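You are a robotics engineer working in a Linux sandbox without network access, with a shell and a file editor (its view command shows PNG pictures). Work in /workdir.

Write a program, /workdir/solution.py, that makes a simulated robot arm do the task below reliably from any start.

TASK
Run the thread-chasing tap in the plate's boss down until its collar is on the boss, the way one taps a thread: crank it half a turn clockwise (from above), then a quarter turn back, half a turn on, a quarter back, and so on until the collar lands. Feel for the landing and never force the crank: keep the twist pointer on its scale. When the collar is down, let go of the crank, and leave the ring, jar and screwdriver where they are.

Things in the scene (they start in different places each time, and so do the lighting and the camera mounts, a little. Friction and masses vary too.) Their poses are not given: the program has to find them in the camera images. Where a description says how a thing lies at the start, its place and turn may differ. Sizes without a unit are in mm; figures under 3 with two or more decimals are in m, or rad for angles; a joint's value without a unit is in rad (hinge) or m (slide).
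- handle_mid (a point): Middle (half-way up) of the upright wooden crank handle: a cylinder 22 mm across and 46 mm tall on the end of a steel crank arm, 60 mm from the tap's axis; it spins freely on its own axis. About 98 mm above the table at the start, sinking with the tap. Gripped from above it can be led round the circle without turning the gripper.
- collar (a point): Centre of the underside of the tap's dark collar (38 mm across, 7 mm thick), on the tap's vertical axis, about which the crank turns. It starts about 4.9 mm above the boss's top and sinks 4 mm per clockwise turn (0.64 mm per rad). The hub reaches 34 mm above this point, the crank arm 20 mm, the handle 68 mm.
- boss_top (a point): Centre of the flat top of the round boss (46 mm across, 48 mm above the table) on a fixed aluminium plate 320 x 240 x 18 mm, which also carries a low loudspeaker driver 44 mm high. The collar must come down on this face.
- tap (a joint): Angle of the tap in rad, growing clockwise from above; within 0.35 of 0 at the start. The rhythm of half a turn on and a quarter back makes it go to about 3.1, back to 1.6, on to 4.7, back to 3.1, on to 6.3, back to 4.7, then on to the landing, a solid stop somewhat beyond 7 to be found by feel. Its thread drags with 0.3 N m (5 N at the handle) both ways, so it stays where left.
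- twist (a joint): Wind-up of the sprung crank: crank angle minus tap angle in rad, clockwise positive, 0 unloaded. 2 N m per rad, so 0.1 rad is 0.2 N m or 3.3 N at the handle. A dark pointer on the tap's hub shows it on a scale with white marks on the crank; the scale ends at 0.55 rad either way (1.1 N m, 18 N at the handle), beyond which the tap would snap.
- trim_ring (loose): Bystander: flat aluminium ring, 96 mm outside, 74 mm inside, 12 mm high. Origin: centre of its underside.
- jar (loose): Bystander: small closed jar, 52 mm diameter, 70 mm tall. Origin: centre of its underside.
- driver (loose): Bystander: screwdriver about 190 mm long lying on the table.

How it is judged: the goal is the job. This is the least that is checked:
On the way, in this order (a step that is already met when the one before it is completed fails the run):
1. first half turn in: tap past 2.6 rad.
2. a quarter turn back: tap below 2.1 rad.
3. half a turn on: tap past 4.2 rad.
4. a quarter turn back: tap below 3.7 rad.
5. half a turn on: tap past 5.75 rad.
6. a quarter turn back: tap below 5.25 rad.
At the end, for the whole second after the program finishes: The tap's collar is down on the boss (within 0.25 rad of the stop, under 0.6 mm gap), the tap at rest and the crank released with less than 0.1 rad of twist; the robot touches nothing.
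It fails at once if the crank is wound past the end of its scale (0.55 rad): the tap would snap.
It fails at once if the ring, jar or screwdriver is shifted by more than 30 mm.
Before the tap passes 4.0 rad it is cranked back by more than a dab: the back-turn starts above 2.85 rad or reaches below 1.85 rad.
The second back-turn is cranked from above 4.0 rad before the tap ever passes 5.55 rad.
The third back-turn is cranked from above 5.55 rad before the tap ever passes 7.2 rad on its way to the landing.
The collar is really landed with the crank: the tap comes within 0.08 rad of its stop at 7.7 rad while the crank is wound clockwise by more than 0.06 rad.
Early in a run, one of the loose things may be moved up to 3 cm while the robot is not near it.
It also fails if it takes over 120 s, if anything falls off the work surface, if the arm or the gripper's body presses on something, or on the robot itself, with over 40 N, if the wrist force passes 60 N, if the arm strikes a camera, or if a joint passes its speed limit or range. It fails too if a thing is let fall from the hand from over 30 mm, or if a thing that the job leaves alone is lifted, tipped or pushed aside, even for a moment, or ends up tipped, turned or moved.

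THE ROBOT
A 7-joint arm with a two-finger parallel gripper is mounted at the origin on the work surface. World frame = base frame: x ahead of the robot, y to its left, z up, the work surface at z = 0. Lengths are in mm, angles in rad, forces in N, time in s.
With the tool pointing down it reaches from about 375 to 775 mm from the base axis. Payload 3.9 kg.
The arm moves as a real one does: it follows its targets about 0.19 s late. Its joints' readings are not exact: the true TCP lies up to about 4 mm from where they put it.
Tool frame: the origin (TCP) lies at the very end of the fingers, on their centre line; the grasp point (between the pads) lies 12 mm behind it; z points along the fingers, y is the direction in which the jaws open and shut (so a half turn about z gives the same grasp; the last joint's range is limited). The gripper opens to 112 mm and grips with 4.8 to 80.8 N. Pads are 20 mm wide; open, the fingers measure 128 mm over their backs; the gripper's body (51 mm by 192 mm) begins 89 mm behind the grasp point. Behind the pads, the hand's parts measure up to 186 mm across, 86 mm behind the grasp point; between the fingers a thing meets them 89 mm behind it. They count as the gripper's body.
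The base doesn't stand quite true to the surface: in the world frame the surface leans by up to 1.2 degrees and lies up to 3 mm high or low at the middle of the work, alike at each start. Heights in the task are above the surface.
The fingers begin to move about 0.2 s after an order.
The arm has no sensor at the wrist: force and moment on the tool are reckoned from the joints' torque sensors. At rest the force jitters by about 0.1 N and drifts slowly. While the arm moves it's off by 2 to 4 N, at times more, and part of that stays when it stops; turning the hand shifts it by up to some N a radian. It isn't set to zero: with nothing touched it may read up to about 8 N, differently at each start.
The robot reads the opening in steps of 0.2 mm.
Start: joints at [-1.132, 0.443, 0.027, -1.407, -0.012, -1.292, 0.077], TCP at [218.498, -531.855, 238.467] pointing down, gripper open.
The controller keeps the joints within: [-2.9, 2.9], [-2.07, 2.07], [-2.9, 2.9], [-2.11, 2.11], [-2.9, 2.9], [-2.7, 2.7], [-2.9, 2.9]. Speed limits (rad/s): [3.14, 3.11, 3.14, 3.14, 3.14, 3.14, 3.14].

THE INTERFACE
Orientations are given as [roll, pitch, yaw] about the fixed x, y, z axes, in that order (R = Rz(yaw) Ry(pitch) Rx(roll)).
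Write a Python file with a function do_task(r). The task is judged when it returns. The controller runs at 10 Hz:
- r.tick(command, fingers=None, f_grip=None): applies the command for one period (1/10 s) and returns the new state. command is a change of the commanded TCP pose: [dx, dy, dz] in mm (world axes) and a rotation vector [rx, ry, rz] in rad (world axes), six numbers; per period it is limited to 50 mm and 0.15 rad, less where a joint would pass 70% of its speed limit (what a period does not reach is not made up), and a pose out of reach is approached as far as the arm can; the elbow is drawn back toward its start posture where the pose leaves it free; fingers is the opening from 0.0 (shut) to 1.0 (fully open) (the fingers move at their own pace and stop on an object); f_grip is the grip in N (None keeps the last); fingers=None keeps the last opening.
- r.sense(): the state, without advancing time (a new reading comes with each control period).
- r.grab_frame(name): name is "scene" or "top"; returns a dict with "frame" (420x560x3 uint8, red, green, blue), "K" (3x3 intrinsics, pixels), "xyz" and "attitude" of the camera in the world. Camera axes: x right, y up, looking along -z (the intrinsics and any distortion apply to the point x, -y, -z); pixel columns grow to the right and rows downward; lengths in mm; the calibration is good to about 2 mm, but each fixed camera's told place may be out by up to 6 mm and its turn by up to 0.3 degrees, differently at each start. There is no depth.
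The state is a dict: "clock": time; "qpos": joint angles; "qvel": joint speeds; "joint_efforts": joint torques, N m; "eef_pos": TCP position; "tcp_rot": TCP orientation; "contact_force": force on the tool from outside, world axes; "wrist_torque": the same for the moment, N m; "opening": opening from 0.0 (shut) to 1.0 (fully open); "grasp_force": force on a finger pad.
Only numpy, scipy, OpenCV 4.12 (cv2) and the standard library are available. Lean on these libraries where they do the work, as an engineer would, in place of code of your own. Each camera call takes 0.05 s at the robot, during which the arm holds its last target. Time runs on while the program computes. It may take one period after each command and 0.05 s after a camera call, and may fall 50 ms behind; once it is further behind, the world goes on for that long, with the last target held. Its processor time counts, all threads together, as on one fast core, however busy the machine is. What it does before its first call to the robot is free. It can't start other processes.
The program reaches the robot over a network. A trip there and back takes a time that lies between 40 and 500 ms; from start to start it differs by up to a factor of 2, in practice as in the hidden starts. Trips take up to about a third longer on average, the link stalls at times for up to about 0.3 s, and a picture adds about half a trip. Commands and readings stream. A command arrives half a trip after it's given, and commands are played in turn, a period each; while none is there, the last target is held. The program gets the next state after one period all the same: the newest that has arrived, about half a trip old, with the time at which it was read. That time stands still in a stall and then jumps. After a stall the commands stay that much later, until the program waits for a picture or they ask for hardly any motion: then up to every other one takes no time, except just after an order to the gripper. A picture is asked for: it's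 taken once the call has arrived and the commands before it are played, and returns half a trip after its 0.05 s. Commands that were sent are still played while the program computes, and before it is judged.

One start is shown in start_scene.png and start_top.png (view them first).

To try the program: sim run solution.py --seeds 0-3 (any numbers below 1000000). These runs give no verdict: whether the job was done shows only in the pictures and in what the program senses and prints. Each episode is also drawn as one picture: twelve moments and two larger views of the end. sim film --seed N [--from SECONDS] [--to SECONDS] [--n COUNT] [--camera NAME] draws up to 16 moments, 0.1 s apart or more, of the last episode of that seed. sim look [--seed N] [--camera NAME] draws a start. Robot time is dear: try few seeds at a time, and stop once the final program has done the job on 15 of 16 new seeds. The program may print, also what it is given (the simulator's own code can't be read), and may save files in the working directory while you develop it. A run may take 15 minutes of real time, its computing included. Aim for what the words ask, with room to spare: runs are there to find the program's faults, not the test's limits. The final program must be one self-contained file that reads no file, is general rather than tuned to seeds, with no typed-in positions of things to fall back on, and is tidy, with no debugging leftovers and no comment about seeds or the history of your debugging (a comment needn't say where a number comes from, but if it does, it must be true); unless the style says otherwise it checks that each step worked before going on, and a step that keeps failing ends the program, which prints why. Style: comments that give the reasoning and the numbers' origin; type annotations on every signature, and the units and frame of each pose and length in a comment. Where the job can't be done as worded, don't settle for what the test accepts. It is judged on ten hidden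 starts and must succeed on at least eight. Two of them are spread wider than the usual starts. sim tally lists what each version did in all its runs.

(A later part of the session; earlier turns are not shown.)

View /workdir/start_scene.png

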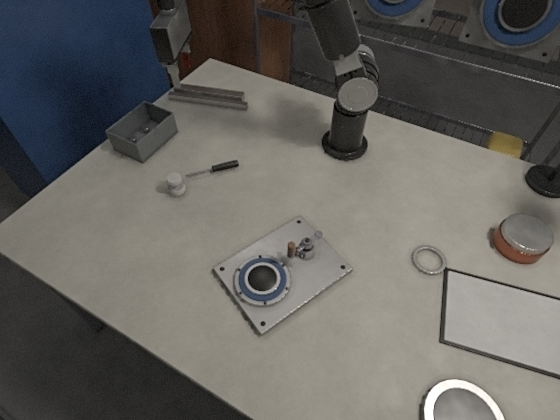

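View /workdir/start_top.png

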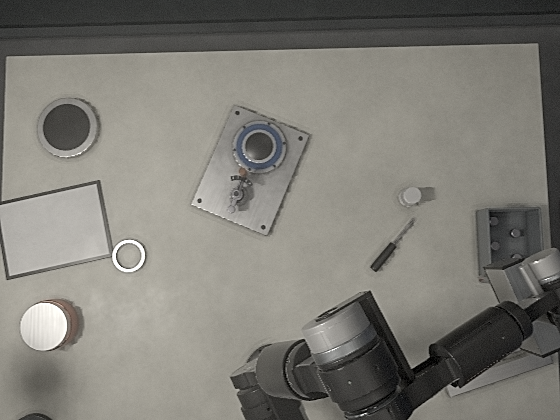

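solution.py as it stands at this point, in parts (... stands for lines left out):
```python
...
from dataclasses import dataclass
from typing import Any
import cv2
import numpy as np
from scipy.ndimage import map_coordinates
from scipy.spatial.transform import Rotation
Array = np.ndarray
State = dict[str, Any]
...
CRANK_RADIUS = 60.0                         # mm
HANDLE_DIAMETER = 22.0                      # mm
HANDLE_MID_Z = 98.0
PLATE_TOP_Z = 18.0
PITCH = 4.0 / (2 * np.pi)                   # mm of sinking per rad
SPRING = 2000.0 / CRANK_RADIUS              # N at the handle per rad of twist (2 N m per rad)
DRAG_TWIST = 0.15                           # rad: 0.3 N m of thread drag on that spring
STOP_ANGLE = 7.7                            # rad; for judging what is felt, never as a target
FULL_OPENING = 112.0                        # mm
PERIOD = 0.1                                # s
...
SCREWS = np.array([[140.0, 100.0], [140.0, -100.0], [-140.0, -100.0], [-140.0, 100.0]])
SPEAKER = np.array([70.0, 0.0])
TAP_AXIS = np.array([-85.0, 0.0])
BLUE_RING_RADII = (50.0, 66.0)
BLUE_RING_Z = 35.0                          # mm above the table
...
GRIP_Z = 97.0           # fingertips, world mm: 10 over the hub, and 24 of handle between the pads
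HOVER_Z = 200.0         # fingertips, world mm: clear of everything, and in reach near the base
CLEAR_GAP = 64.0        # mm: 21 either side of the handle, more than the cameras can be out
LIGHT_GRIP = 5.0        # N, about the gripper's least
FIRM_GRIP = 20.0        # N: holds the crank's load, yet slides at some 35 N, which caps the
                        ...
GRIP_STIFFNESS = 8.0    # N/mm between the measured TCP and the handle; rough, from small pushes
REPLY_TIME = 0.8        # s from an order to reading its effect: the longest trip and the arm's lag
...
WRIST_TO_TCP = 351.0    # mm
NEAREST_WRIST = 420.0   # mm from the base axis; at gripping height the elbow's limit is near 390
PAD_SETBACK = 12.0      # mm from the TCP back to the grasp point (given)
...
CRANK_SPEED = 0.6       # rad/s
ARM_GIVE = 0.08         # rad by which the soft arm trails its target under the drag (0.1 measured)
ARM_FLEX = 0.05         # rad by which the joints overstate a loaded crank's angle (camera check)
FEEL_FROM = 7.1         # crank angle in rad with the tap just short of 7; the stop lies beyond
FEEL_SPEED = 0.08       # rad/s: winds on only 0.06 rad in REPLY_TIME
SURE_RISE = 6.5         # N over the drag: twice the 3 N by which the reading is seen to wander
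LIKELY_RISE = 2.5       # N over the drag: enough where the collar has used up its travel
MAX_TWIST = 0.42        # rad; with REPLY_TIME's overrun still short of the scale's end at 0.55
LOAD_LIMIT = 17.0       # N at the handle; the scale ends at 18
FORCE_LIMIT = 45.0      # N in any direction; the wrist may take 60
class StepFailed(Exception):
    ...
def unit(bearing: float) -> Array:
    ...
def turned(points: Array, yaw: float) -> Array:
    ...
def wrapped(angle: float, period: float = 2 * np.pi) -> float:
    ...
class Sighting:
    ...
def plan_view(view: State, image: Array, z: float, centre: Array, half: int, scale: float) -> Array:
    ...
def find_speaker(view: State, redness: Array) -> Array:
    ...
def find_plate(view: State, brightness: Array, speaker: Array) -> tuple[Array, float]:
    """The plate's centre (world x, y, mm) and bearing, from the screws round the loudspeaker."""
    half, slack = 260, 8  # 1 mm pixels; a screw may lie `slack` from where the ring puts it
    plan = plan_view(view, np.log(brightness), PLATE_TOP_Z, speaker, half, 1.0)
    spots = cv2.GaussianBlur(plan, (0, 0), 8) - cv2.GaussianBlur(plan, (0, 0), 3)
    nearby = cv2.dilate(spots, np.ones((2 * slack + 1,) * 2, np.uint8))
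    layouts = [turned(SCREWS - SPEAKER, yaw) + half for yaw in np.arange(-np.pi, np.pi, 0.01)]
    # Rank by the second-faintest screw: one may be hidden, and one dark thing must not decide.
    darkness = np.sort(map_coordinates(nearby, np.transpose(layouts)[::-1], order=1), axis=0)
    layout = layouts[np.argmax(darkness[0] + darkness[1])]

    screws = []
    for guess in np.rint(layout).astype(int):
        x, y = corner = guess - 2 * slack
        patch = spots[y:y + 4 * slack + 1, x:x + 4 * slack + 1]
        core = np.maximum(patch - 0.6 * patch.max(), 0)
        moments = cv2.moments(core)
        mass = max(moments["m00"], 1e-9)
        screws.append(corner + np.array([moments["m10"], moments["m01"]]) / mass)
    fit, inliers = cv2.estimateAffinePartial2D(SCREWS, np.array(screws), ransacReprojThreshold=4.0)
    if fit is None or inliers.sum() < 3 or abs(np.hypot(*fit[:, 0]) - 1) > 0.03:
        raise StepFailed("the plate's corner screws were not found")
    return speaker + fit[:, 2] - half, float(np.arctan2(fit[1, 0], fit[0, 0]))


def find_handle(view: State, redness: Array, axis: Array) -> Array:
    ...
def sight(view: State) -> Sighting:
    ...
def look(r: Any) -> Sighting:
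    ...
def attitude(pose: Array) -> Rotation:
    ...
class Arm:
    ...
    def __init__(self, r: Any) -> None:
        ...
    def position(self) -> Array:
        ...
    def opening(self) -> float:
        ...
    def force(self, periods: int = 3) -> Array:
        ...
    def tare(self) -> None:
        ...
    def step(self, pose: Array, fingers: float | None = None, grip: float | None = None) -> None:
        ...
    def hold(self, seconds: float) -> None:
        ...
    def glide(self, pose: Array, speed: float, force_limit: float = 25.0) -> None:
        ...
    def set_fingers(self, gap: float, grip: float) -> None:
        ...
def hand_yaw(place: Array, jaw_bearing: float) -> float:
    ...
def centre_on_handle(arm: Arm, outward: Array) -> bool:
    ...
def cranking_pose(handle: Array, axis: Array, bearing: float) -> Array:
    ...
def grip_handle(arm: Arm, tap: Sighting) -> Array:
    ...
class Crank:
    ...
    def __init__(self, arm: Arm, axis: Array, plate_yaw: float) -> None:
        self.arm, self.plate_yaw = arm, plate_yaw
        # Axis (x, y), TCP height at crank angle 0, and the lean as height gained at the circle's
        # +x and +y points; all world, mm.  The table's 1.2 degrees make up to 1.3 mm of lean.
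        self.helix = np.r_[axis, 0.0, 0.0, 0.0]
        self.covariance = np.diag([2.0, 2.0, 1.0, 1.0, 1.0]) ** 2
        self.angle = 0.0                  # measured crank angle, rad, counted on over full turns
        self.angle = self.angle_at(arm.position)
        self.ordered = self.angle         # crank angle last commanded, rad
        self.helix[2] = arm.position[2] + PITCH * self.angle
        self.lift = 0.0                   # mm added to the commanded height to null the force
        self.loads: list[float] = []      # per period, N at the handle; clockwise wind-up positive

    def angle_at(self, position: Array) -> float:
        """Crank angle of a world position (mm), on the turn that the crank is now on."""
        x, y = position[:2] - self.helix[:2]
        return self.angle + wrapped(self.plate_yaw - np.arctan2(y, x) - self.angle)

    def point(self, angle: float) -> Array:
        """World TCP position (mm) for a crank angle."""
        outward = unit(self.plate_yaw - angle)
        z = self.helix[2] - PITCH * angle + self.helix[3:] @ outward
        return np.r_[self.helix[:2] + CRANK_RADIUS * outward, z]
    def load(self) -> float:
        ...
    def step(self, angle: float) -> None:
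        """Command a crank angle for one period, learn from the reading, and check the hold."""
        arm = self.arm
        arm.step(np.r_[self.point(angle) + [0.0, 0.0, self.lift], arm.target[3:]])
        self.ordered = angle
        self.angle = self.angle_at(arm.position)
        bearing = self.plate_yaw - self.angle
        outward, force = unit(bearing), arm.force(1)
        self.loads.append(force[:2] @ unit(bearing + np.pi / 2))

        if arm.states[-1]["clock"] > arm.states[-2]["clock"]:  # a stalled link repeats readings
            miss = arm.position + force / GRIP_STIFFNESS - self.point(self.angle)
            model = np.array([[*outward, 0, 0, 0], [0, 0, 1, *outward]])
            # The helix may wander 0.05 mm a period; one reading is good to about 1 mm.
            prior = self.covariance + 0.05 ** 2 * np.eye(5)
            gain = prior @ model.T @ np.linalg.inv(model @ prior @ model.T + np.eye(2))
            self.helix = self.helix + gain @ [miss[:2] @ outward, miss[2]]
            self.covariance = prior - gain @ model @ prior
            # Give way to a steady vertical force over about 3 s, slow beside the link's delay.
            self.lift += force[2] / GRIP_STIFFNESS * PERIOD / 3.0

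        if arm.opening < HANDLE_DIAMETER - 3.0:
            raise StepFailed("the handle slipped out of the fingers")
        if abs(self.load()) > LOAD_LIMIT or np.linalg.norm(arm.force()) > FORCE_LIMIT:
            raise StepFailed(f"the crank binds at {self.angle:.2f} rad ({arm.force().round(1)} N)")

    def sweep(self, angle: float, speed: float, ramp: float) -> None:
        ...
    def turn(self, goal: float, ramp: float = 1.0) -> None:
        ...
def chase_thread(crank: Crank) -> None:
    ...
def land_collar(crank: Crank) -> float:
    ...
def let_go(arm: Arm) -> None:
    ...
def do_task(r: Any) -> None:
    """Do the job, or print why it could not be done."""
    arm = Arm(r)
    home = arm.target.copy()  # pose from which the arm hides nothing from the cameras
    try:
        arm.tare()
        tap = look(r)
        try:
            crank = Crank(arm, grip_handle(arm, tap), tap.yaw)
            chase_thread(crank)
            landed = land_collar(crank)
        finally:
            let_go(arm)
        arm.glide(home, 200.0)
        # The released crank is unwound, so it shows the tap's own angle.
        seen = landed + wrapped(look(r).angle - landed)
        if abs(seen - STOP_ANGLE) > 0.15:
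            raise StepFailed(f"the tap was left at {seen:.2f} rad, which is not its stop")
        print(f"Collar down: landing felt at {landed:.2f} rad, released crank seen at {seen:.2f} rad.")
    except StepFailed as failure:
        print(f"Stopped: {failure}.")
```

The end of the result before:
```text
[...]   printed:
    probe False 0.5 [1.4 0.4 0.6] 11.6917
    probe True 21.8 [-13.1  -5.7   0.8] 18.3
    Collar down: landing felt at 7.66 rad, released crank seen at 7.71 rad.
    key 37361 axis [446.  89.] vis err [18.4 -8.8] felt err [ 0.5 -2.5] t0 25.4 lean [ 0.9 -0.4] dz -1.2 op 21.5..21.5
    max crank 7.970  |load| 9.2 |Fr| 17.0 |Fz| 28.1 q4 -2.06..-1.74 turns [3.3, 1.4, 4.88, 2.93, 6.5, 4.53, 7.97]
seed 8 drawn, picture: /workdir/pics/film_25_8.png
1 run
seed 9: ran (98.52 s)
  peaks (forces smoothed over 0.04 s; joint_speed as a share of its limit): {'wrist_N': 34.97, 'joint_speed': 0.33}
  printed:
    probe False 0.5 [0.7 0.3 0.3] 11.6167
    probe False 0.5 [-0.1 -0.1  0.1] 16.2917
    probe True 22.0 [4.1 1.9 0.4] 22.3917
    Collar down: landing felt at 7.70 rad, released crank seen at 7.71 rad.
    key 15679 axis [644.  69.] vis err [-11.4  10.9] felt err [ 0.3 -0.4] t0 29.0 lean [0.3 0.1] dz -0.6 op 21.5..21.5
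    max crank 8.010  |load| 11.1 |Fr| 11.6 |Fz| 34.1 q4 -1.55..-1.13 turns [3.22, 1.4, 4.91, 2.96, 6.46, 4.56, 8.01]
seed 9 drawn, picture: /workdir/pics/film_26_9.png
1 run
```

```bash
cd /workdir; python3 - <<'E'
s=open('solution.py').read()
def rep(a,b):
    global s
    assert s.count(a)==1,a
    s=s.replace(a,b)
rep('''        print(f"Collar down: landing felt at {landed:.2f} rad, released crank seen at {seen:.2f} rad.")
''','''        print(f"Collar down: landing felt at {landed:.2f} rad and seen at {seen:.2f} rad; "
              f"greatest load on the crank {np.abs(crank.loads).max():.1f} N.")
''')
rep("    # Rank by the second-faintest screw: one may be hidden, and one dark thing must not decide.","    # Rank by the two faintest screws: one may be hidden, and one dark thing must not decide.")
rep('''        self.angle = 0.0                  # measured crank angle, rad, counted on over full turns
        self.angle = self.angle_at(arm.position)
''','''        self.angle = self.angle_near(0.0)  # measured crank angle, rad, counted on over full turns
''')
rep('''    def angle_at(self, position: Array) -> float:
        """Crank angle of a world position (mm), on the turn that the crank is now on."""
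        x, y = position[:2] - self.helix[:2]
        return self.angle + wrapped(self.plate_yaw - np.arctan2(y, x) - self.angle)
''','''    def angle_near(self, guess: float) -> float:
        """The crank angle at which the TCP now stands, on the turn nearest to `guess`."""
        x, y = self.arm.position[:2] - self.helix[:2]
        return guess + wrapped(self.plate_yaw - np.arctan2(y, x) - guess)
''')
rep("self.angle = self.angle_at(arm.position)","self.angle = self.angle_near(self.angle)")
rep("self.angle_near(0.0)  # measured crank angle, rad, counted on over full turns","self.angle_near(0.0)  # measured crank angle, rad, counting full turns")
for a in ("self.ordered = self.angle         #","self.lift = 0.0                   #","self.loads: list[float] = []      #"): rep(a,a[:-1]+" #")
rep("    # pose from" if 0 else "    home = arm.target.copy()  # pose from which the arm hides nothing from the cameras","    home = arm.target.copy()  # the start pose, in which the arm does not hide the plate")
open('solution.py','w').write(s)
E
sed -n '1,75p;160,500p' solution.py; awk 'length>100' solution.py
```

```text
"""Run a thread-chasing tap down on to its boss: half a turn on, a quarter back, until it lands.

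The cameras find the plate and the crank to within about 10 mm.  The fingers then feel out the
handle, and the arm leads it round a circle that is corrected from the measured force as it goes.

Units are mm, rad, N and s.  Positions and forces are in the world (base) frame unless a comment
says otherwise.  A "bearing" is anticlockwise from world x; a "crank angle" is clockwise from the
plate's long axis, as the task counts the tap's angle.
"""
from dataclasses import dataclass
from typing import Any

import cv2
import numpy as np
from scipy.ndimage import map_coordinates
from scipy.spatial.transform import Rotation

Array = np.ndarray
State = dict[str, Any]

# From the task description.  Heights are in mm above the table.
CRANK_RADIUS = 60.0                         # mm
HANDLE_DIAMETER = 22.0                      # mm
HANDLE_MID_Z = 98.0
PLATE_TOP_Z = 18.0
PITCH = 4.0 / (2 * np.pi)                   # mm of sinking per rad
SPRING = 2000.0 / CRANK_RADIUS              # N at the handle per rad of twist (2 N m per rad)
DRAG_TWIST = 0.15                           # rad: 0.3 N m of thread drag on that spring
STOP_ANGLE = 7.7                            # rad; for judging what is felt, never as a target
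FULL_OPENING = 112.0                        # mm
PERIOD = 0.1                                # s

# The plate's layout, measured in rectified pictures.  mm in the plate frame: origin midway
# between the four dark corner screws, x along the plate toward the loudspeaker.
SCREWS = np.array([[140.0, 100.0], [140.0, -100.0], [-140.0, -100.0], [-140.0, 100.0]])
SPEAKER = np.array([70.0, 0.0])
TAP_AXIS = np.array([-85.0, 0.0])
BLUE_RING_RADII = (50.0, 66.0)
BLUE_RING_Z = 35.0                          # mm above the table

# Gripping.  At the start the hub's top is 87 mm and the handle's top 121 mm above the table.
GRIP_Z = 97.0           # fingertips, world mm: 10 over the hub, and 24 of handle between the pads
HOVER_Z = 200.0         # fingertips, world mm: clear of everything, and in reach near the base
CLEAR_GAP = 64.0        # mm: 21 either side of the handle, more than the cameras can be out
LIGHT_GRIP = 5.0        # N, about the gripper's least
FIRM_GRIP = 20.0        # N: holds the crank's load, yet slides at some 35 N, which caps the
                        # vertical jolts that joint friction gives when the arm reverses
GRIP_STIFFNESS = 8.0    # N/mm between the measured TCP and the handle; rough, from small pushes
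REPLY_TIME = 0.8        # s from an order to reading its effect: the longest trip and the arm's lag

# Reach, from a fit of the arm's geometry to its joint and TCP readings.
WRIST_TO_TCP = 351.0    # mm
NEAREST_WRIST = 420.0   # mm from the base axis; at gripping height the elbow's limit is near 390
PAD_SETBACK = 12.0      # mm from the TCP back to the grasp point (given)

# Cranking.
CRANK_SPEED = 0.6       # rad/s
ARM_GIVE = 0.08         # rad by which the soft arm trails its target under the drag (0.1 measured)
ARM_FLEX = 0.05         # rad by which the joints overstate a loaded crank's angle (camera check)
FEEL_FROM = 7.1         # crank angle in rad with the tap just short of 7; the stop lies beyond
FEEL_SPEED = 0.08       # rad/s: winds on only 0.06 rad in REPLY_TIME
SURE_RISE = 6.5         # N over the drag: twice the 3 N by which the reading is seen to wander
LIKELY_RISE = 2.5       # N over the drag: enough where the collar has used up its travel
MAX_TWIST = 0.42        # rad; with REPLY_TIME's overrun still short of the scale's end at 0.55
LOAD_LIMIT = 17.0       # N at the handle; the scale ends at 18
FORCE_LIMIT = 45.0      # N in any direction; the wrist may take 60


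class StepFailed(Exception):
    """A step's check failed; the message says why."""


def unit(bearing: float) -> Array:
    """Horizontal unit vector (x, y) with the given bearing."""
    return np.array([np.cos(bearing), np.sin(bearing)])
    _, peak, _, (x, y) = cv2.minMaxLoc(plan, on_circle.astype(np.uint8))
    _, labels = cv2.connectedComponents((plan > 0.4 * peak).astype(np.uint8))
    offset = np.argwhere(labels == labels[y, x]).mean(axis=0)[::-1] - half
    if peak < 0.06 or abs(np.linalg.norm(offset) - CRANK_RADIUS) > 12:
        raise StepFailed("no wooden handle on the crank's circle")
    return offset


def sight(view: State) -> Sighting:
    """Where one camera sees the tap."""
    rgb = view["frame"].astype(np.float32)
    brightness = rgb.sum(axis=2) + 30  # the offset keeps noise in dark places from counting
    redness = (rgb[..., 0] - rgb[..., 2]) / brightness
    centre, yaw = find_plate(view, brightness, find_speaker(view, redness))
    axis = centre + turned(TAP_AXIS, yaw)
    handle = find_handle(view, redness, axis)
    return Sighting(axis, yaw, wrapped(yaw - np.arctan2(handle[1], handle[0])))


def look(r: Any) -> Sighting:
    """Where the tap is: both cameras together, or one alone if the other cannot see it."""
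    reason = ""
    for _ in range(3):
        seen = []
        for camera in ("top", "scene"):
            try:
                seen.append(sight(r.grab_frame(camera)))
            except StepFailed as failure:
                reason = f"{camera} camera: {failure}"
        # Each camera's mount may put it up to about 14 mm out, so they agree within 30 mm.
        if seen and np.linalg.norm(seen[0].axis - seen[-1].axis) < 30:
            yaw = seen[0].yaw + wrapped(seen[-1].yaw - seen[0].yaw) / 2
            # The errors of place are independent and average out.  The crank angle is taken from
            # the top camera if possible: from above it does not depend on the handle's height.
            return Sighting(np.mean([s.axis for s in seen], axis=0), yaw, seen[0].angle)
        if seen:
            reason = "the cameras disagree on where the tap is"
    raise StepFailed(reason)


# ---------------------------------------------------------------------------------- moving

def attitude(pose: Array) -> Rotation:
    """The tool's orientation in the world for a pose (see Arm)."""
    return Rotation.from_euler("xyz", [np.pi, pose[4], pose[3]])


class Arm:
    """The arm with its tool pointing down.

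    A pose is five numbers: world (x, y, z) of the TCP in mm, then in rad the yaw and the tilt
    about the jaws' axis.  A positive tilt moves the wrist along the yaw's bearing.
    """

    def __init__(self, r: Any) -> None:
        self.r = r
        self.states: list[State] = [r.sense()]
        self.target = np.r_[self.position, self.states[-1]["tcp_rot"][2], 0.0]  # last commanded
        self.force_zero = np.zeros(3)

    @property
    def position(self) -> Array:
        """Measured TCP position, world, mm."""
        return np.asarray(self.states[-1]["eef_pos"])

    @property
    def opening(self) -> float:
        """Measured gap between the pads, mm."""
        return self.states[-1]["opening"] * FULL_OPENING

    def force(self, periods: int = 3) -> Array:
        """Force on the tool since the last tare, world, N: the median of the latest readings."""
        return np.median([s["contact_force"] for s in self.states[-periods:]], axis=0) - self.force_zero

    def tare(self) -> None:
        """Call the present force zero; nothing may be touching the tool."""
        self.force_zero = self.force_zero + self.force(5)

    def step(self, pose: Array, fingers: float | None = None, grip: float | None = None) -> None:
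        """Command a pose for one period."""
        turn = (attitude(pose) * attitude(self.target).inv()).as_rotvec()
        self.states.append(self.r.tick(np.r_[pose[:3] - self.target[:3], turn], fingers, grip))
        self.target = np.array(pose)

    def hold(self, seconds: float) -> None:
        """Stay put."""
        for _ in range(round(seconds / PERIOD)):
            self.step(self.target)

    def glide(self, pose: Array, speed: float, force_limit: float = 25.0) -> None:
        """Move straight to a pose at a mean `speed` in mm/s, and wait for the arm to get there."""
        start = self.target
        change = pose - start
        seconds = max(np.linalg.norm(change[:3]) / speed, np.linalg.norm(change[3:]) / 0.8, 0.4)
        for share in np.linspace(0, 1, int(seconds / PERIOD) + 2)[1:]:
            self.step(start + change * share * share * (3 - 2 * share))
            if np.linalg.norm(self.force()) > force_limit:
                raise StepFailed(f"the hand met something on its way to {pose[:3].round()}")
        self.hold(REPLY_TIME)
        for _ in range(30):
            if np.linalg.norm(self.position - pose[:3]) < 5.0:  # friction leaves it up to 2 mm off
                return
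            self.hold(PERIOD)
        raise StepFailed(f"the arm did not reach {pose[:3].round()}")

    def set_fingers(self, gap: float, grip: float) -> None:
        """Order a gap (mm) and a grip (N), and wait until the fingers have come to rest."""
        self.step(self.target, gap / FULL_OPENING, grip)
        self.hold(REPLY_TIME)
        for _ in range(30):
            self.hold(PERIOD)
            now, before = self.states[-1], self.states[-5]
            still = abs(now["opening"] - before["opening"]) * FULL_OPENING < 0.5
            done = abs(self.opening - gap) < 1.5 or now["grasp_force"] > 1.0
            if still and done and now["clock"] - before["clock"] > 0.25:  # not a stalled link
                return
        raise StepFailed("the fingers did not come to rest")


def hand_yaw(place: Array, jaw_bearing: float) -> float:
    """Tool yaw that lets the jaws shut along a bearing, at a world (x, y) place in mm.

    Of the two equivalent yaws this is the one nearer the middle of the last joint's range.
    """
    middle = np.arctan2(place[1], place[0])
    return middle + wrapped(jaw_bearing + np.pi / 2 - middle, np.pi)


# ---------------------------------------------------------------------------------- gripping

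def centre_on_handle(arm: Arm, outward: Array) -> bool:
    """Shut the jaws lightly along the crank arm and shift until both pads touch the handle.

    `outward` is the crank arm's world (x, y) direction.  Along it the handle cannot give way, so
    the first pad to touch stops both fingers: the gap left tells how far off the hand is, and
    the force tells to which side.  Returns False if the pads missed the handle.
    """
    arm.tare()
    arm.set_fingers(0.0, LIGHT_GRIP)
    for _ in range(4):
        off_centre = (arm.opening - HANDLE_DIAMETER) / 2
        if off_centre < 0.5:
            return off_centre > -0.75
        shift = off_centre * np.sign(arm.force()[:2] @ outward) * outward
        arm.glide(np.r_[arm.position[:2] + shift, arm.target[2:]], 15.0)
    return False


def cranking_pose(handle: Array, axis: Array, bearing: float) -> Array:
    """The pose in which to hold the handle, given it and the tap's axis (world x, y, mm).

    The jaws shut roughly across the crank arm, whose bearing is given.  Where the circle passes
    too near the base for the elbow, the hand is tilted to keep the wrist farther out.  Flat pads
    allow that tilt only about the jaws' axis, so they are first turned a little to face the base.
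    """
    from_base = np.arctan2(axis[1], axis[0])
    skew = np.clip(wrapped(from_base - bearing, np.pi), -0.5, 0.5)
    yaw = hand_yaw(axis, bearing + skew + np.pi / 2)
    lacking = NEAREST_WRIST - (np.linalg.norm(axis) - CRANK_RADIUS)
    tilt = np.clip(lacking / (WRIST_TO_TCP * np.cos(yaw - from_base)), 0.0, 0.3)
    return np.r_[handle - PAD_SETBACK * np.sin(tilt) * unit(yaw), GRIP_Z, yaw, tilt]


def grip_handle(arm: Arm, tap: Sighting) -> Array:
    """Take the handle from above.  Returns the centre of the TCP's circle: world (x, y), mm."""
    bearing = tap.yaw - tap.angle
    outward, across = unit(bearing), unit(bearing + np.pi / 2)
    handle = tap.axis + CRANK_RADIUS * outward
    yaw = hand_yaw(handle, bearing)
    arm.step(arm.target, CLEAR_GAP / FULL_OPENING)
    arm.glide(np.r_[handle, HOVER_Z, yaw, 0.0], 170.0)
    arm.tare()
    arm.glide(np.r_[handle, GRIP_Z, yaw, 0.0], 40.0, force_limit=15.0)

    # The pads are 20 mm wide; if they miss, try a little over half a pad to either side.
    for aside in (0.0, 12.0, -12.0):
        if aside:
            arm.glide(np.r_[handle + aside * across, GRIP_Z, yaw, 0.0], 30.0)
        arm.hold(0.4)
        found = centre_on_handle(arm, outward)
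        felt = arm.position[:2]
        arm.set_fingers(CLEAR_GAP, FIRM_GRIP)
        if found:
            break
    else:
        raise StepFailed("the fingers could not find the handle")

    # Now shut across the crank arm.  That way the sprung crank yields and centres itself, and
    # the force of its spring tells how far it had to come.
    arm.glide(cranking_pose(felt, tap.axis, bearing), 30.0)
    arm.hold(0.5)
    arm.tare()
    arm.set_fingers(0.0, LIGHT_GRIP)
    arm.set_fingers(0.0, FIRM_GRIP)
    if abs(arm.opening - HANDLE_DIAMETER) > 2.0:
        raise StepFailed(f"the grip is {arm.opening:.1f} mm wide, so it is not on the handle")
    yielded = arm.force()[:2] @ across / SPRING  # rad
    return arm.position[:2] - CRANK_RADIUS * unit(bearing - yielded)


# ---------------------------------------------------------------------------------- cranking

class Crank:
    """Leads the gripped handle along its helix, and refines the helix from what the arm feels.

    The handle's path is where the TCP is, plus the give of the grip under the measured force.
    A Kalman filter fits the helix to that.  Position and force come in the same reading, so,
    unlike plain force feedback, the fit is not upset by the link's delay.
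    """

    def __init__(self, arm: Arm, axis: Array, plate_yaw: float) -> None:
        self.arm, self.plate_yaw = arm, plate_yaw
        # Axis (x, y), TCP height at crank angle 0, and the lean as height gained at the circle's
        # +x and +y points; all world, mm.  The table's 1.2 degrees make up to 1.3 mm of lean.
        self.helix = np.r_[axis, 0.0, 0.0, 0.0]
        self.covariance = np.diag([2.0, 2.0, 1.0, 1.0, 1.0]) ** 2
        self.angle = self.angle_near(0.0)  # measured crank angle, rad, counting full turns
        self.ordered = self.angle          # crank angle last commanded, rad
        self.helix[2] = arm.position[2] + PITCH * self.angle
        self.lift = 0.0                    # mm added to the commanded height to null the force
        self.loads: list[float] = []       # per period, N at the handle; clockwise wind-up positive

    def angle_near(self, guess: float) -> float:
        """The crank angle at which the TCP now stands, on the turn nearest to `guess`."""
        x, y = self.arm.position[:2] - self.helix[:2]
        return guess + wrapped(self.plate_yaw - np.arctan2(y, x) - guess)

    def point(self, angle: float) -> Array:
        """World TCP position (mm) for a crank angle."""
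        outward = unit(self.plate_yaw - angle)
        z = self.helix[2] - PITCH * angle + self.helix[3:] @ outward
        return np.r_[self.helix[:2] + CRANK_RADIUS * outward, z]

    def load(self) -> float:
        """The present load in N, over five readings so that single spikes do not count."""
        return float(np.median(self.loads[-5:]))

    def step(self, angle: float) -> None:
        """Command a crank angle for one period, learn from the reading, and check the hold."""
        arm = self.arm
        arm.step(np.r_[self.point(angle) + [0.0, 0.0, self.lift], arm.target[3:]])
        self.ordered = angle
        self.angle = self.angle_near(self.angle)
        bearing = self.plate_yaw - self.angle
        outward, force = unit(bearing), arm.force(1)
        self.loads.append(force[:2] @ unit(bearing + np.pi / 2))

        if arm.states[-1]["clock"] > arm.states[-2]["clock"]:  # a stalled link repeats readings
            miss = arm.position + force / GRIP_STIFFNESS - self.point(self.angle)
            model = np.array([[*outward, 0, 0, 0], [0, 0, 1, *outward]])
            # The helix may wander 0.05 mm a period; one reading is good to about 1 mm.
            prior = self.covariance + 0.05 ** 2 * np.eye(5)
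            gain = prior @ model.T @ np.linalg.inv(model @ prior @ model.T + np.eye(2))
            self.helix = self.helix + gain @ [miss[:2] @ outward, miss[2]]
            self.covariance = prior - gain @ model @ prior
            # Give way to a steady vertical force over about 3 s, slow beside the link's delay.
            self.lift += force[2] / GRIP_STIFFNESS * PERIOD / 3.0

        if arm.opening < HANDLE_DIAMETER - 3.0:
            raise StepFailed("the handle slipped out of the fingers")
        if abs(self.load()) > LOAD_LIMIT or np.linalg.norm(arm.force()) > FORCE_LIMIT:
            raise StepFailed(f"the crank binds at {self.angle:.2f} rad ({arm.force().round(1)} N)")

    def sweep(self, angle: float, speed: float, ramp: float) -> None:
        """Move the target to a crank angle at up to `speed` rad/s, reached in `ramp` s; wait."""
        rate = 0.0
        while abs(left := angle - self.ordered) > 1e-6:
            rate = min(speed, rate + speed / ramp * PERIOD, np.sqrt(2 * speed * abs(left)))
            self.step(self.ordered + np.clip(left, -rate * PERIOD, rate * PERIOD))
        for _ in range(round(REPLY_TIME / PERIOD)):
            self.step(angle)

    def turn(self, goal: float, ramp: float = 1.0) -> None:
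        """Turn against the thread's drag until the measured crank angle has reached `goal`."""
        way = np.sign(goal - self.angle)
        self.sweep(goal + way * ARM_GIVE, CRANK_SPEED, ramp)
        for _ in range(3):
            short = way * (goal - self.angle)
            if short < 0.08:
                return
            self.sweep(self.ordered + way * min(short, 0.12), CRANK_SPEED, 1.0)
        raise StepFailed(f"the crank stayed at {self.angle:.2f} rad, short of {goal:.2f}")


def chase_thread(crank: Crank) -> None:
    """Three times half a turn on and a quarter back."""
    for stroke, tap_angle in enumerate(np.pi * np.array([1.0, 0.5, 1.5, 1.0, 2.0, 1.5])):
        # The spring winds up before the tap follows, so the crank must lead the tap by that much.
        lead = -DRAG_TWIST if stroke % 2 else DRAG_TWIST
        # The first stroke gathers speed slowly, while the filter is still finding the axis.
        crank.turn(tap_angle + lead, ramp=1.0 if stroke else 4.0)


def land_collar(crank: Crank) -> float:
    """Creep on until the load climbs, then unwind the spring.  Returns the tap's angle in rad."""
    crank.turn(FEEL_FROM)
    first = len(crank.loads)
    # The second bound ends the search if the arm does not follow its target.
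    while crank.angle < STOP_ANGLE + MAX_TWIST and crank.ordered < crank.angle + 0.5:
        crank.step(crank.ordered + FEEL_SPEED * PERIOD)
        # The reading's zero is unsure, so only the rise over the drag felt 2 to 6 s ago counts.
        felt = crank.loads[first:]
        rise = crank.load() - np.median(felt[-60:-20] or felt)
        travel_used = crank.angle - ARM_FLEX - DRAG_TWIST > STOP_ANGLE + 0.03  # 0.03 to spare
        if rise > (LIKELY_RISE if travel_used else SURE_RISE):
            tap_angle = crank.angle - ARM_FLEX - DRAG_TWIST - rise / SPRING
            crank.sweep(tap_angle, 0.4, ramp=0.2)
            return tap_angle
    stopped_at = crank.angle
    crank.sweep(stopped_at - MAX_TWIST, 0.4, ramp=0.2)
    raise StepFailed(f"no landing was felt by {stopped_at:.2f} rad")


def let_go(arm: Arm) -> None:
    """Open the fingers and lift them clear of the handle."""
    arm.set_fingers(CLEAR_GAP, FIRM_GRIP)
    arm.tare()
    arm.glide(np.r_[arm.target[:2], HOVER_Z, arm.target[3:]], 70.0)


def do_task(r: Any) -> None:
    """Do the job, or print why it could not be done."""
    arm = Arm(r)
    home = arm.target.copy()  # the start pose, in which the arm does not hide the plate
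    try:
        arm.tare()
        tap = look(r)
        try:
            crank = Crank(arm, grip_handle(arm, tap), tap.yaw)
            chase_thread(crank)
            landed = land_collar(crank)
        finally:
            let_go(arm)
        arm.glide(home, 200.0)
        # The released crank is unwound, so it shows the tap's own angle.
        seen = landed + wrapped(look(r).angle - landed)
        if abs(seen - STOP_ANGLE) > 0.15:
            raise StepFailed(f"the tap was left at {seen:.2f} rad, which is not its stop")
        print(f"Collar down: landing felt at {landed:.2f} rad and seen at {seen:.2f} rad; "
              f"greatest load on the crank {np.abs(crank.loads).max():.1f} N.")
    except StepFailed as failure:
        return np.median([s["contact_force"] for s in self.states[-periods:]], axis=0) - self.force_zero
```

```bash
cd /workdir; python3 - <<'E'
s=open('solution.py').read()
def rep(a,b):
    global s
    assert s.count(a)==1,a
    s=s.replace(a,b)
rep('''        return np.median([s["contact_force"] for s in self.states[-periods:]], axis=0) - self.force_zero
''','''        readings = [state["contact_force"] for state in self.states[-periods:]]
        return np.median(readings, axis=0) - self.force_zero
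''')
rep("cranking_pose(handle: Array, axis: Array, bearing","cranking_pose(handle: Array, bearing")
rep("hold the handle, given it and the tap's axis (world x, y, mm).","hold the handle, which stands at world (x, y) `handle` in mm.")
rep("    from_base = np","    axis = handle - CRANK_RADIUS * unit(bearing)\n    from_base = np")
rep("cranking_pose(felt, tap.axis, bearing)","cranking_pose(felt, bearing)")
rep("        return np.median(readings","        return np.median(readings")
open('solution.py','w').write(s)
E
sim run solution.py --seeds 100-107
```

```text
seed 100: ran (86.87 s)
  peaks (forces smoothed over 0.04 s; joint_speed as a share of its limit): {'wrist_N': 21.83, 'joint_speed': 0.32}
  printed:
    Collar down: landing felt at 7.66 rad and seen at 7.71 rad; greatest load on the crank 9.6 N.
seed 101: ran (86.68 s)
  peaks (forces smoothed over 0.04 s; joint_speed as a share of its limit): {'wrist_N': 27.05, 'joint_speed': 0.32}
  printed:
    Collar down: landing felt at 7.67 rad and seen at 7.72 rad; greatest load on the crank 9.8 N.
seed 102: ran (85.86 s)
  peaks (forces smoothed over 0.04 s; joint_speed as a share of its limit): {'wrist_N': 17.63, 'joint_speed': 0.33}
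  printed:
    Collar down: landing felt at 7.67 rad and seen at 7.73 rad; greatest load on the crank 10.2 N.
seed 103: ran (85.46 s)
  peaks (forces smoothed over 0.04 s; joint_speed as a share of its limit): {'wrist_N': 21.18, 'joint_speed': 0.33}
  printed:
    Collar down: landing felt at 7.69 rad and seen at 7.72 rad; greatest load on the crank 10.6 N.
seed 104: ran (87.79 s)
  peaks (forces smoothed over 0.04 s; joint_speed as a share of its limit): {'wrist_N': 22.44, 'joint_speed': 0.31}
  printed:
    Collar down: landing felt at 7.70 rad and seen at 7.72 rad; greatest load on the crank 9.1 N.
seed 105: ran (91.37 s)
  peaks (forces smoothed over 0.04 s; joint_speed as a share of its limit): {'wrist_N': 18.62, 'joint_speed': 0.33}
  printed:
    Collar down: landing felt at 7.70 rad and seen at 7.73 rad; greatest load on the crank 9.6 N.
seed 106: ran (85.59 s)
  peaks (forces smoothed over 0.04 s; joint_speed as a share of its limit): {'wrist_N': 37.69, 'joint_speed': 0.33}
  printed:
    Collar down: landing felt at 7.70 rad and seen at 7.74 rad; greatest load on the crank 10.0 N.
seed 107: ran (89.28 s)
  peaks (forces smoothed over 0.04 s; joint_speed as a share of its limit): {'wrist_N': 33.93, 'joint_speed': 0.32}
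  printed:
    Collar down: landing felt at 7.73 rad and seen at 7.75 rad; greatest load on the crank 10.4 N.
seed 100 drawn, picture: /workdir/pics/film_34_100.png
seed 101 drawn, picture: /workdir/pics/film_34_101.png
seed 102 drawn, picture: /workdir/pics/film_34_102.png
seed 103 drawn, picture: /workdir/pics/film_34_103.png
seed 104 drawn, picture: /workdir/pics/film_34_104.png
seed 105 drawn, picture: /workdir/pics/film_34_105.png
seed 106 drawn, picture: /workdir/pics/film_34_106.png
seed 107 drawn, picture: /workdir/pics/film_34_107.png
8 run
```

```bash
cd /workdir; sim run solution.py --seeds 108-115 | grep -v drawn; sim tally | tail -25; python3 -c "
import cv2,glob,numpy as np
fs=sorted(glob.glob('pics/film_*_1[01][0-9].png'),key=lambda f:f[-7:])
im=[cv2.resize(cv2.imread(f)[675:,:600][40:330,60:540],None,fx=1,fy=1) for f in fs]
cv2.imwrite('z.png',np.vstack([np.hstack(im[i:i+4]) for i in range(0,16,4)]))"
```

View /workdir/z.png

View /workdir/pics/film_34_106.png

```text
seed 108: ran (87.73 s)
  peaks (forces smoothed over 0.04 s; joint_speed as a share of its limit): {'wrist_N': 29.01, 'joint_speed': 0.33}
  printed:
    Collar down: landing felt at 7.68 rad and seen at 7.70 rad; greatest load on the crank 10.9 N.
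seed 109: ran (88.46 s)
  peaks (forces smoothed over 0.04 s; joint_speed as a share of its limit): {'wrist_N': 19.82, 'joint_speed': 0.31}
  printed:
    Collar down: landing felt at 7.80 rad and seen at 7.70 rad; greatest load on the crank 11.0 N.
seed 110: ran (87.45 s)
  peaks (forces smoothed over 0.04 s; joint_speed as a share of its limit): {'wrist_N': 27.01, 'joint_speed': 0.32}
  printed:
    Collar down: landing felt at 7.72 rad and seen at 7.70 rad; greatest load on the crank 11.8 N.
seed 111: ran (86.88 s)
  peaks (forces smoothed over 0.04 s; joint_speed as a share of its limit): {'wrist_N': 22.55, 'joint_speed': 0.33}
  printed:
    Collar down: landing felt at 7.72 rad and seen at 7.71 rad; greatest load on the crank 10.4 N.
seed 112: ran (85.6 s)
  peaks (forces smoothed over 0.04 s; joint_speed as a share of its limit): {'wrist_N': 21.68, 'joint_speed': 0.31}
  printed:
    Collar down: landing felt at 7.65 rad and seen at 7.73 rad; greatest load on the crank 8.4 N.
seed 113: ran (87.08 s)
  peaks (forces smoothed over 0.04 s; joint_speed as a share of its limit): {'wrist_N': 32.01, 'joint_speed': 0.33}
  printed:
    Collar down: landing felt at 7.71 rad and seen at 7.70 rad; greatest load on the crank 10.2 N.
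seed 114: ran (88.61 s)
  peaks (forces smoothed over 0.04 s; joint_speed as a share of its limit): {'wrist_N': 22.06, 'joint_speed': 0.33}
  printed:
    Collar down: landing felt at 7.73 rad and seen at 7.72 rad; greatest load on the crank 11.2 N.
seed 115: ran (87.87 s)
  peaks (forces smoothed over 0.04 s; joint_speed as a share of its limit): {'wrist_N': 21.53, 'joint_speed': 0.33}
  printed:
    Collar down: landing felt at 7.71 rad and seen at 7.73 rad; greatest load on the crank 9.6 N.
8 run
version 1, cap.py: 2 runs, on seeds 0-1; peak wrist force 0 N, highest fall 0 mm, largest shift of a thing to be left alone 0 mm
version 2, cap.py: 10 runs, on seeds 2-11; peak wrist force 0 N, highest fall 0 mm, largest shift of a thing to be left alone 0 mm
version 3, exp.py: 1 runs, on seeds 11; peak wrist force 11 N, highest fall 0 mm, largest shift of a thing to be left alone 0 mm
version 4, exp.py: 2 runs, on seeds 0-1; peak wrist force 26 N, highest fall 0 mm, largest shift of a thing to be left alone 0 mm
version 5, exp.py: 2 runs, on seeds 10-11; peak wrist force 31 N, highest fall 0 mm, largest shift of a thing to be left alone 0 mm
version 6, exp.py: 4 runs, on seeds 0-3; peak wrist force 36 N, highest fall 0 mm, largest shift of a thing to be left alone 0 mm
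version 7, exp.py: 3 runs, on seeds 3,6-7; peak wrist force 34 N, highest fall 0 mm, largest shift of a thing to be left alone 0 mm
version 8, exp.py: 1 runs, on seeds 8; peak wrist force 32 N, highest fall 0 mm, largest shift of a thing to be left alone 0 mm
version 9, exp2.py: 1 runs, on seeds 9; peak wrist force 35 N, highest fall 0 mm, largest shift of a thing to be left alone 0 mm
version 10, solution.py as it stands: 16 runs, on seeds 100-115; peak wrist force 38 N, highest fall 0 mm, largest shift of a thing to be left alone 0 mm
```

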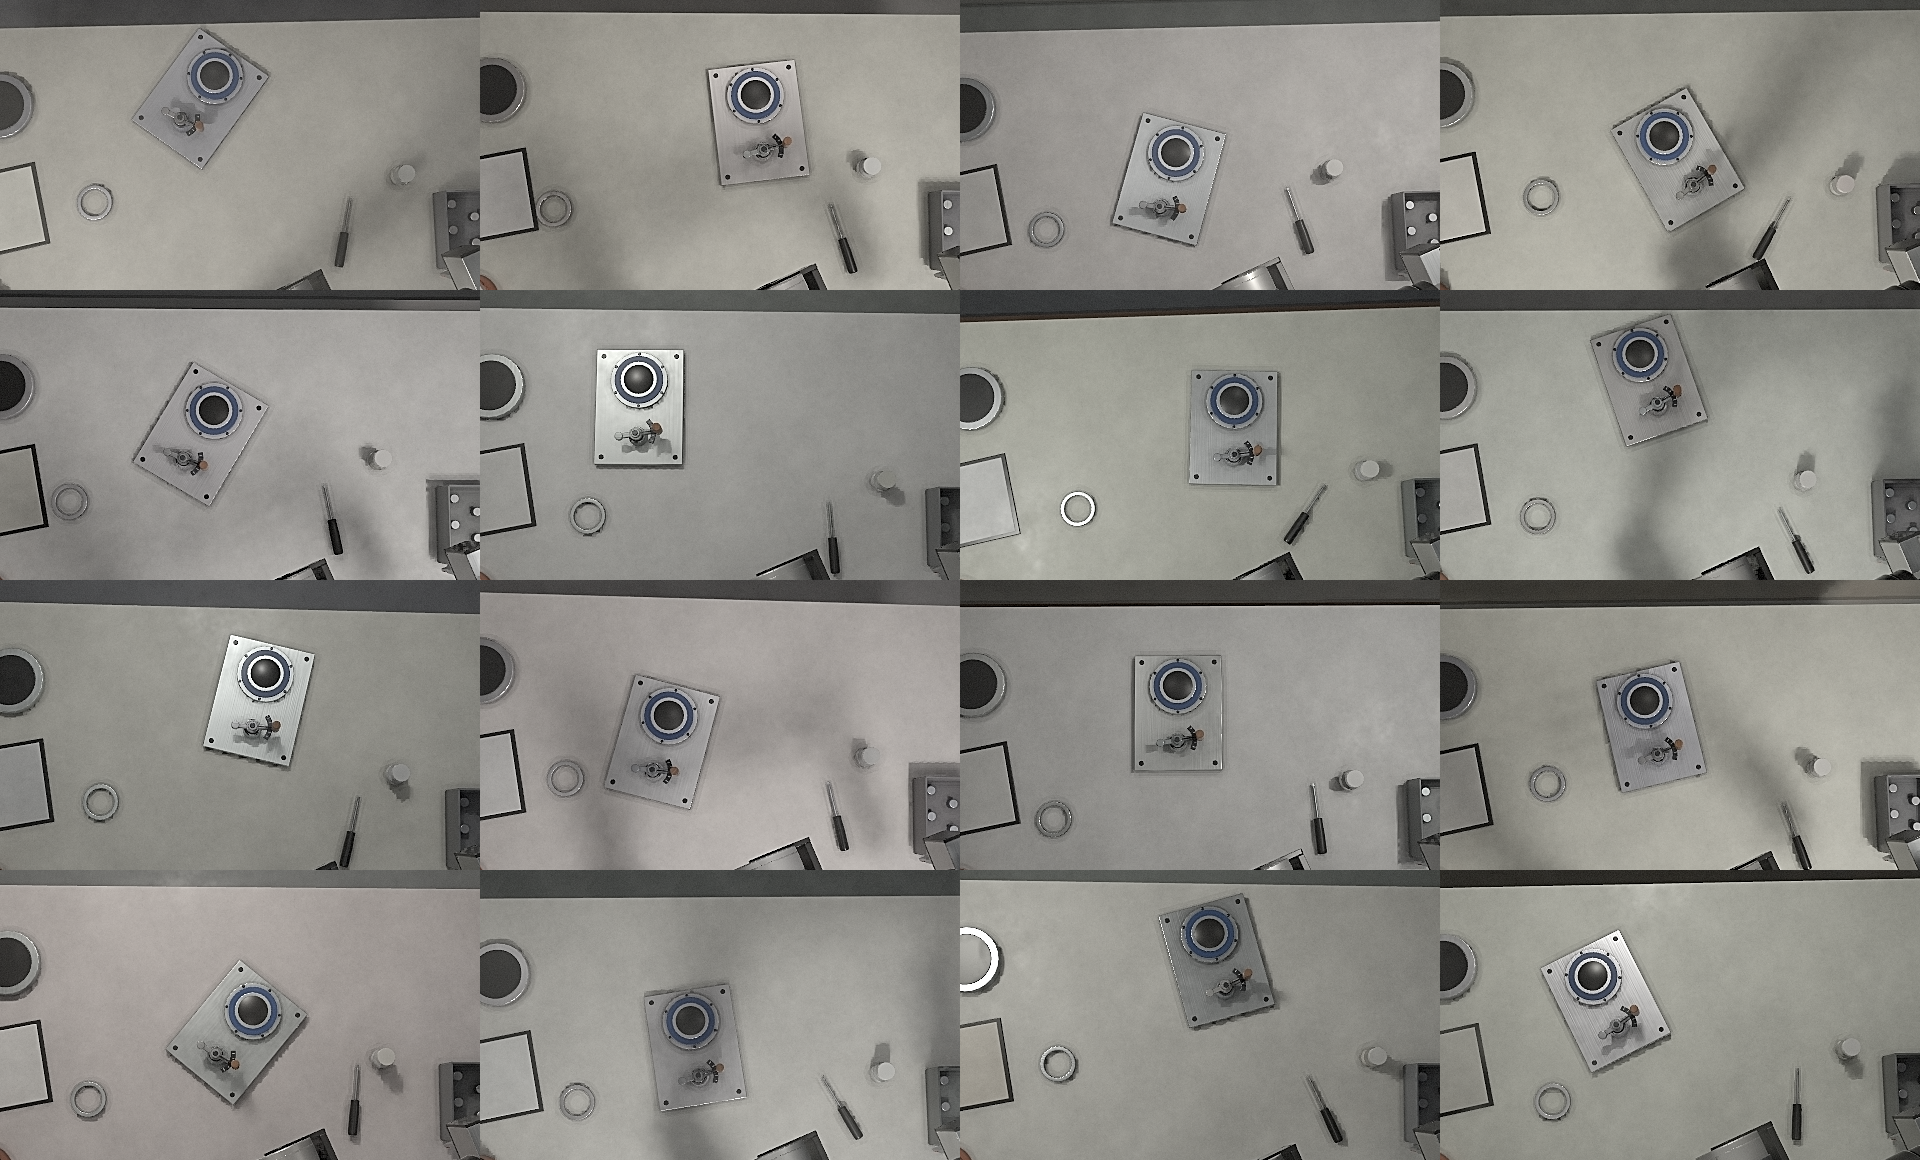

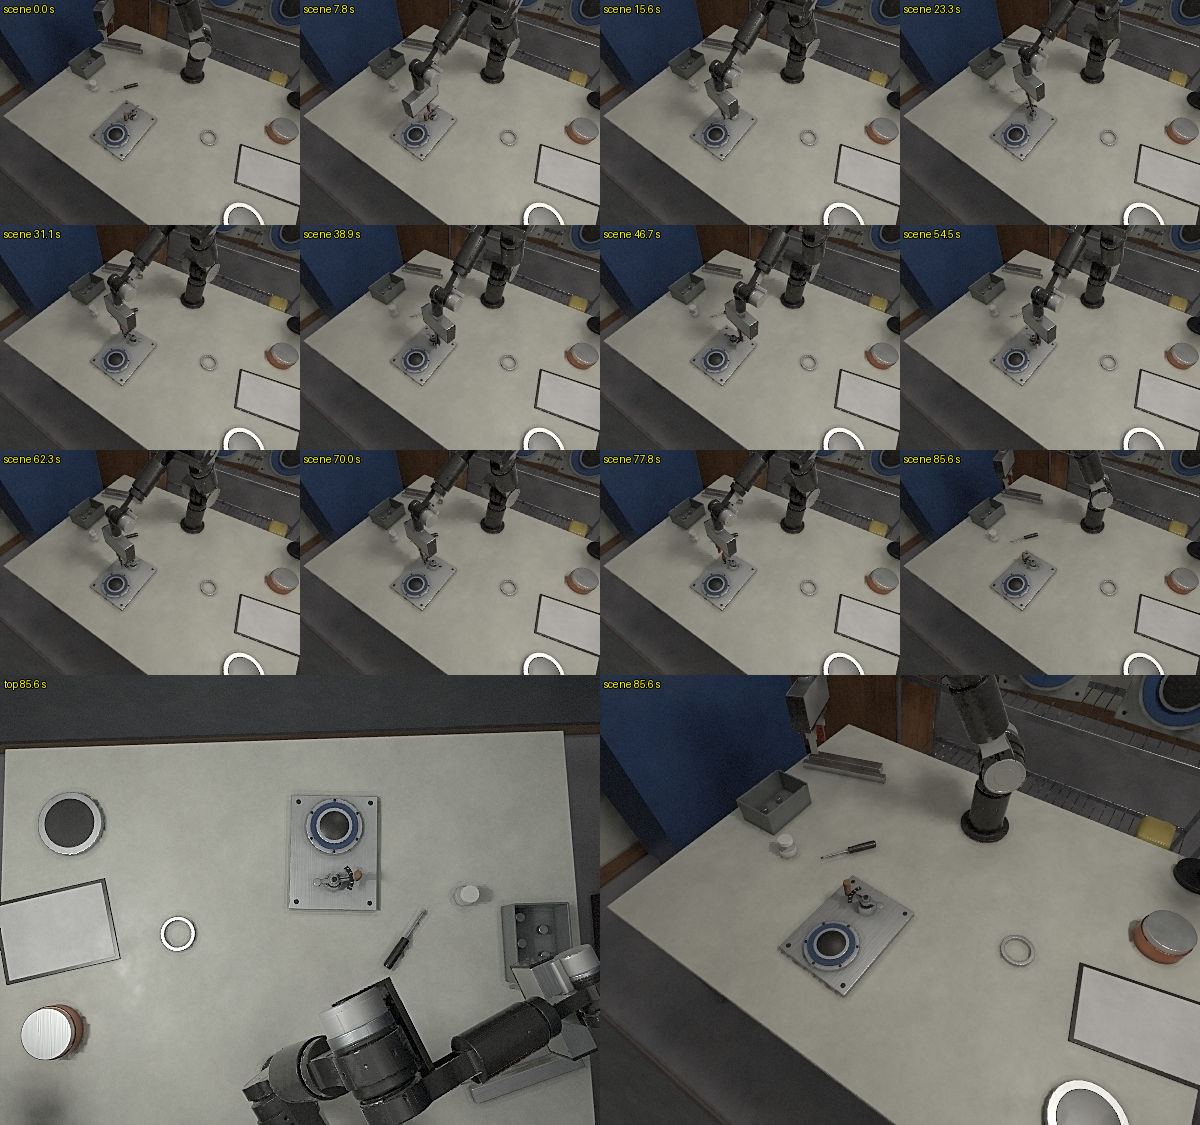

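```bash
cd /workdir; rm -rf data logs __pycache__ an.py cap.py dev_tail.py e1.p* exp*.py inj.py kin.py p1.py p2.py plot*.py tv.py v.py v2.py z*.png *_all.png; ls; sim tally | tail -1
```

```text
pics
solution.py
start_scene.png
start_top.png
version 10, solution.py as it stands: 16 runs, on seeds 100-115; peak wrist force 38 N, highest fall 0 mm, largest shift of a thing to be left alone 0 mm
```

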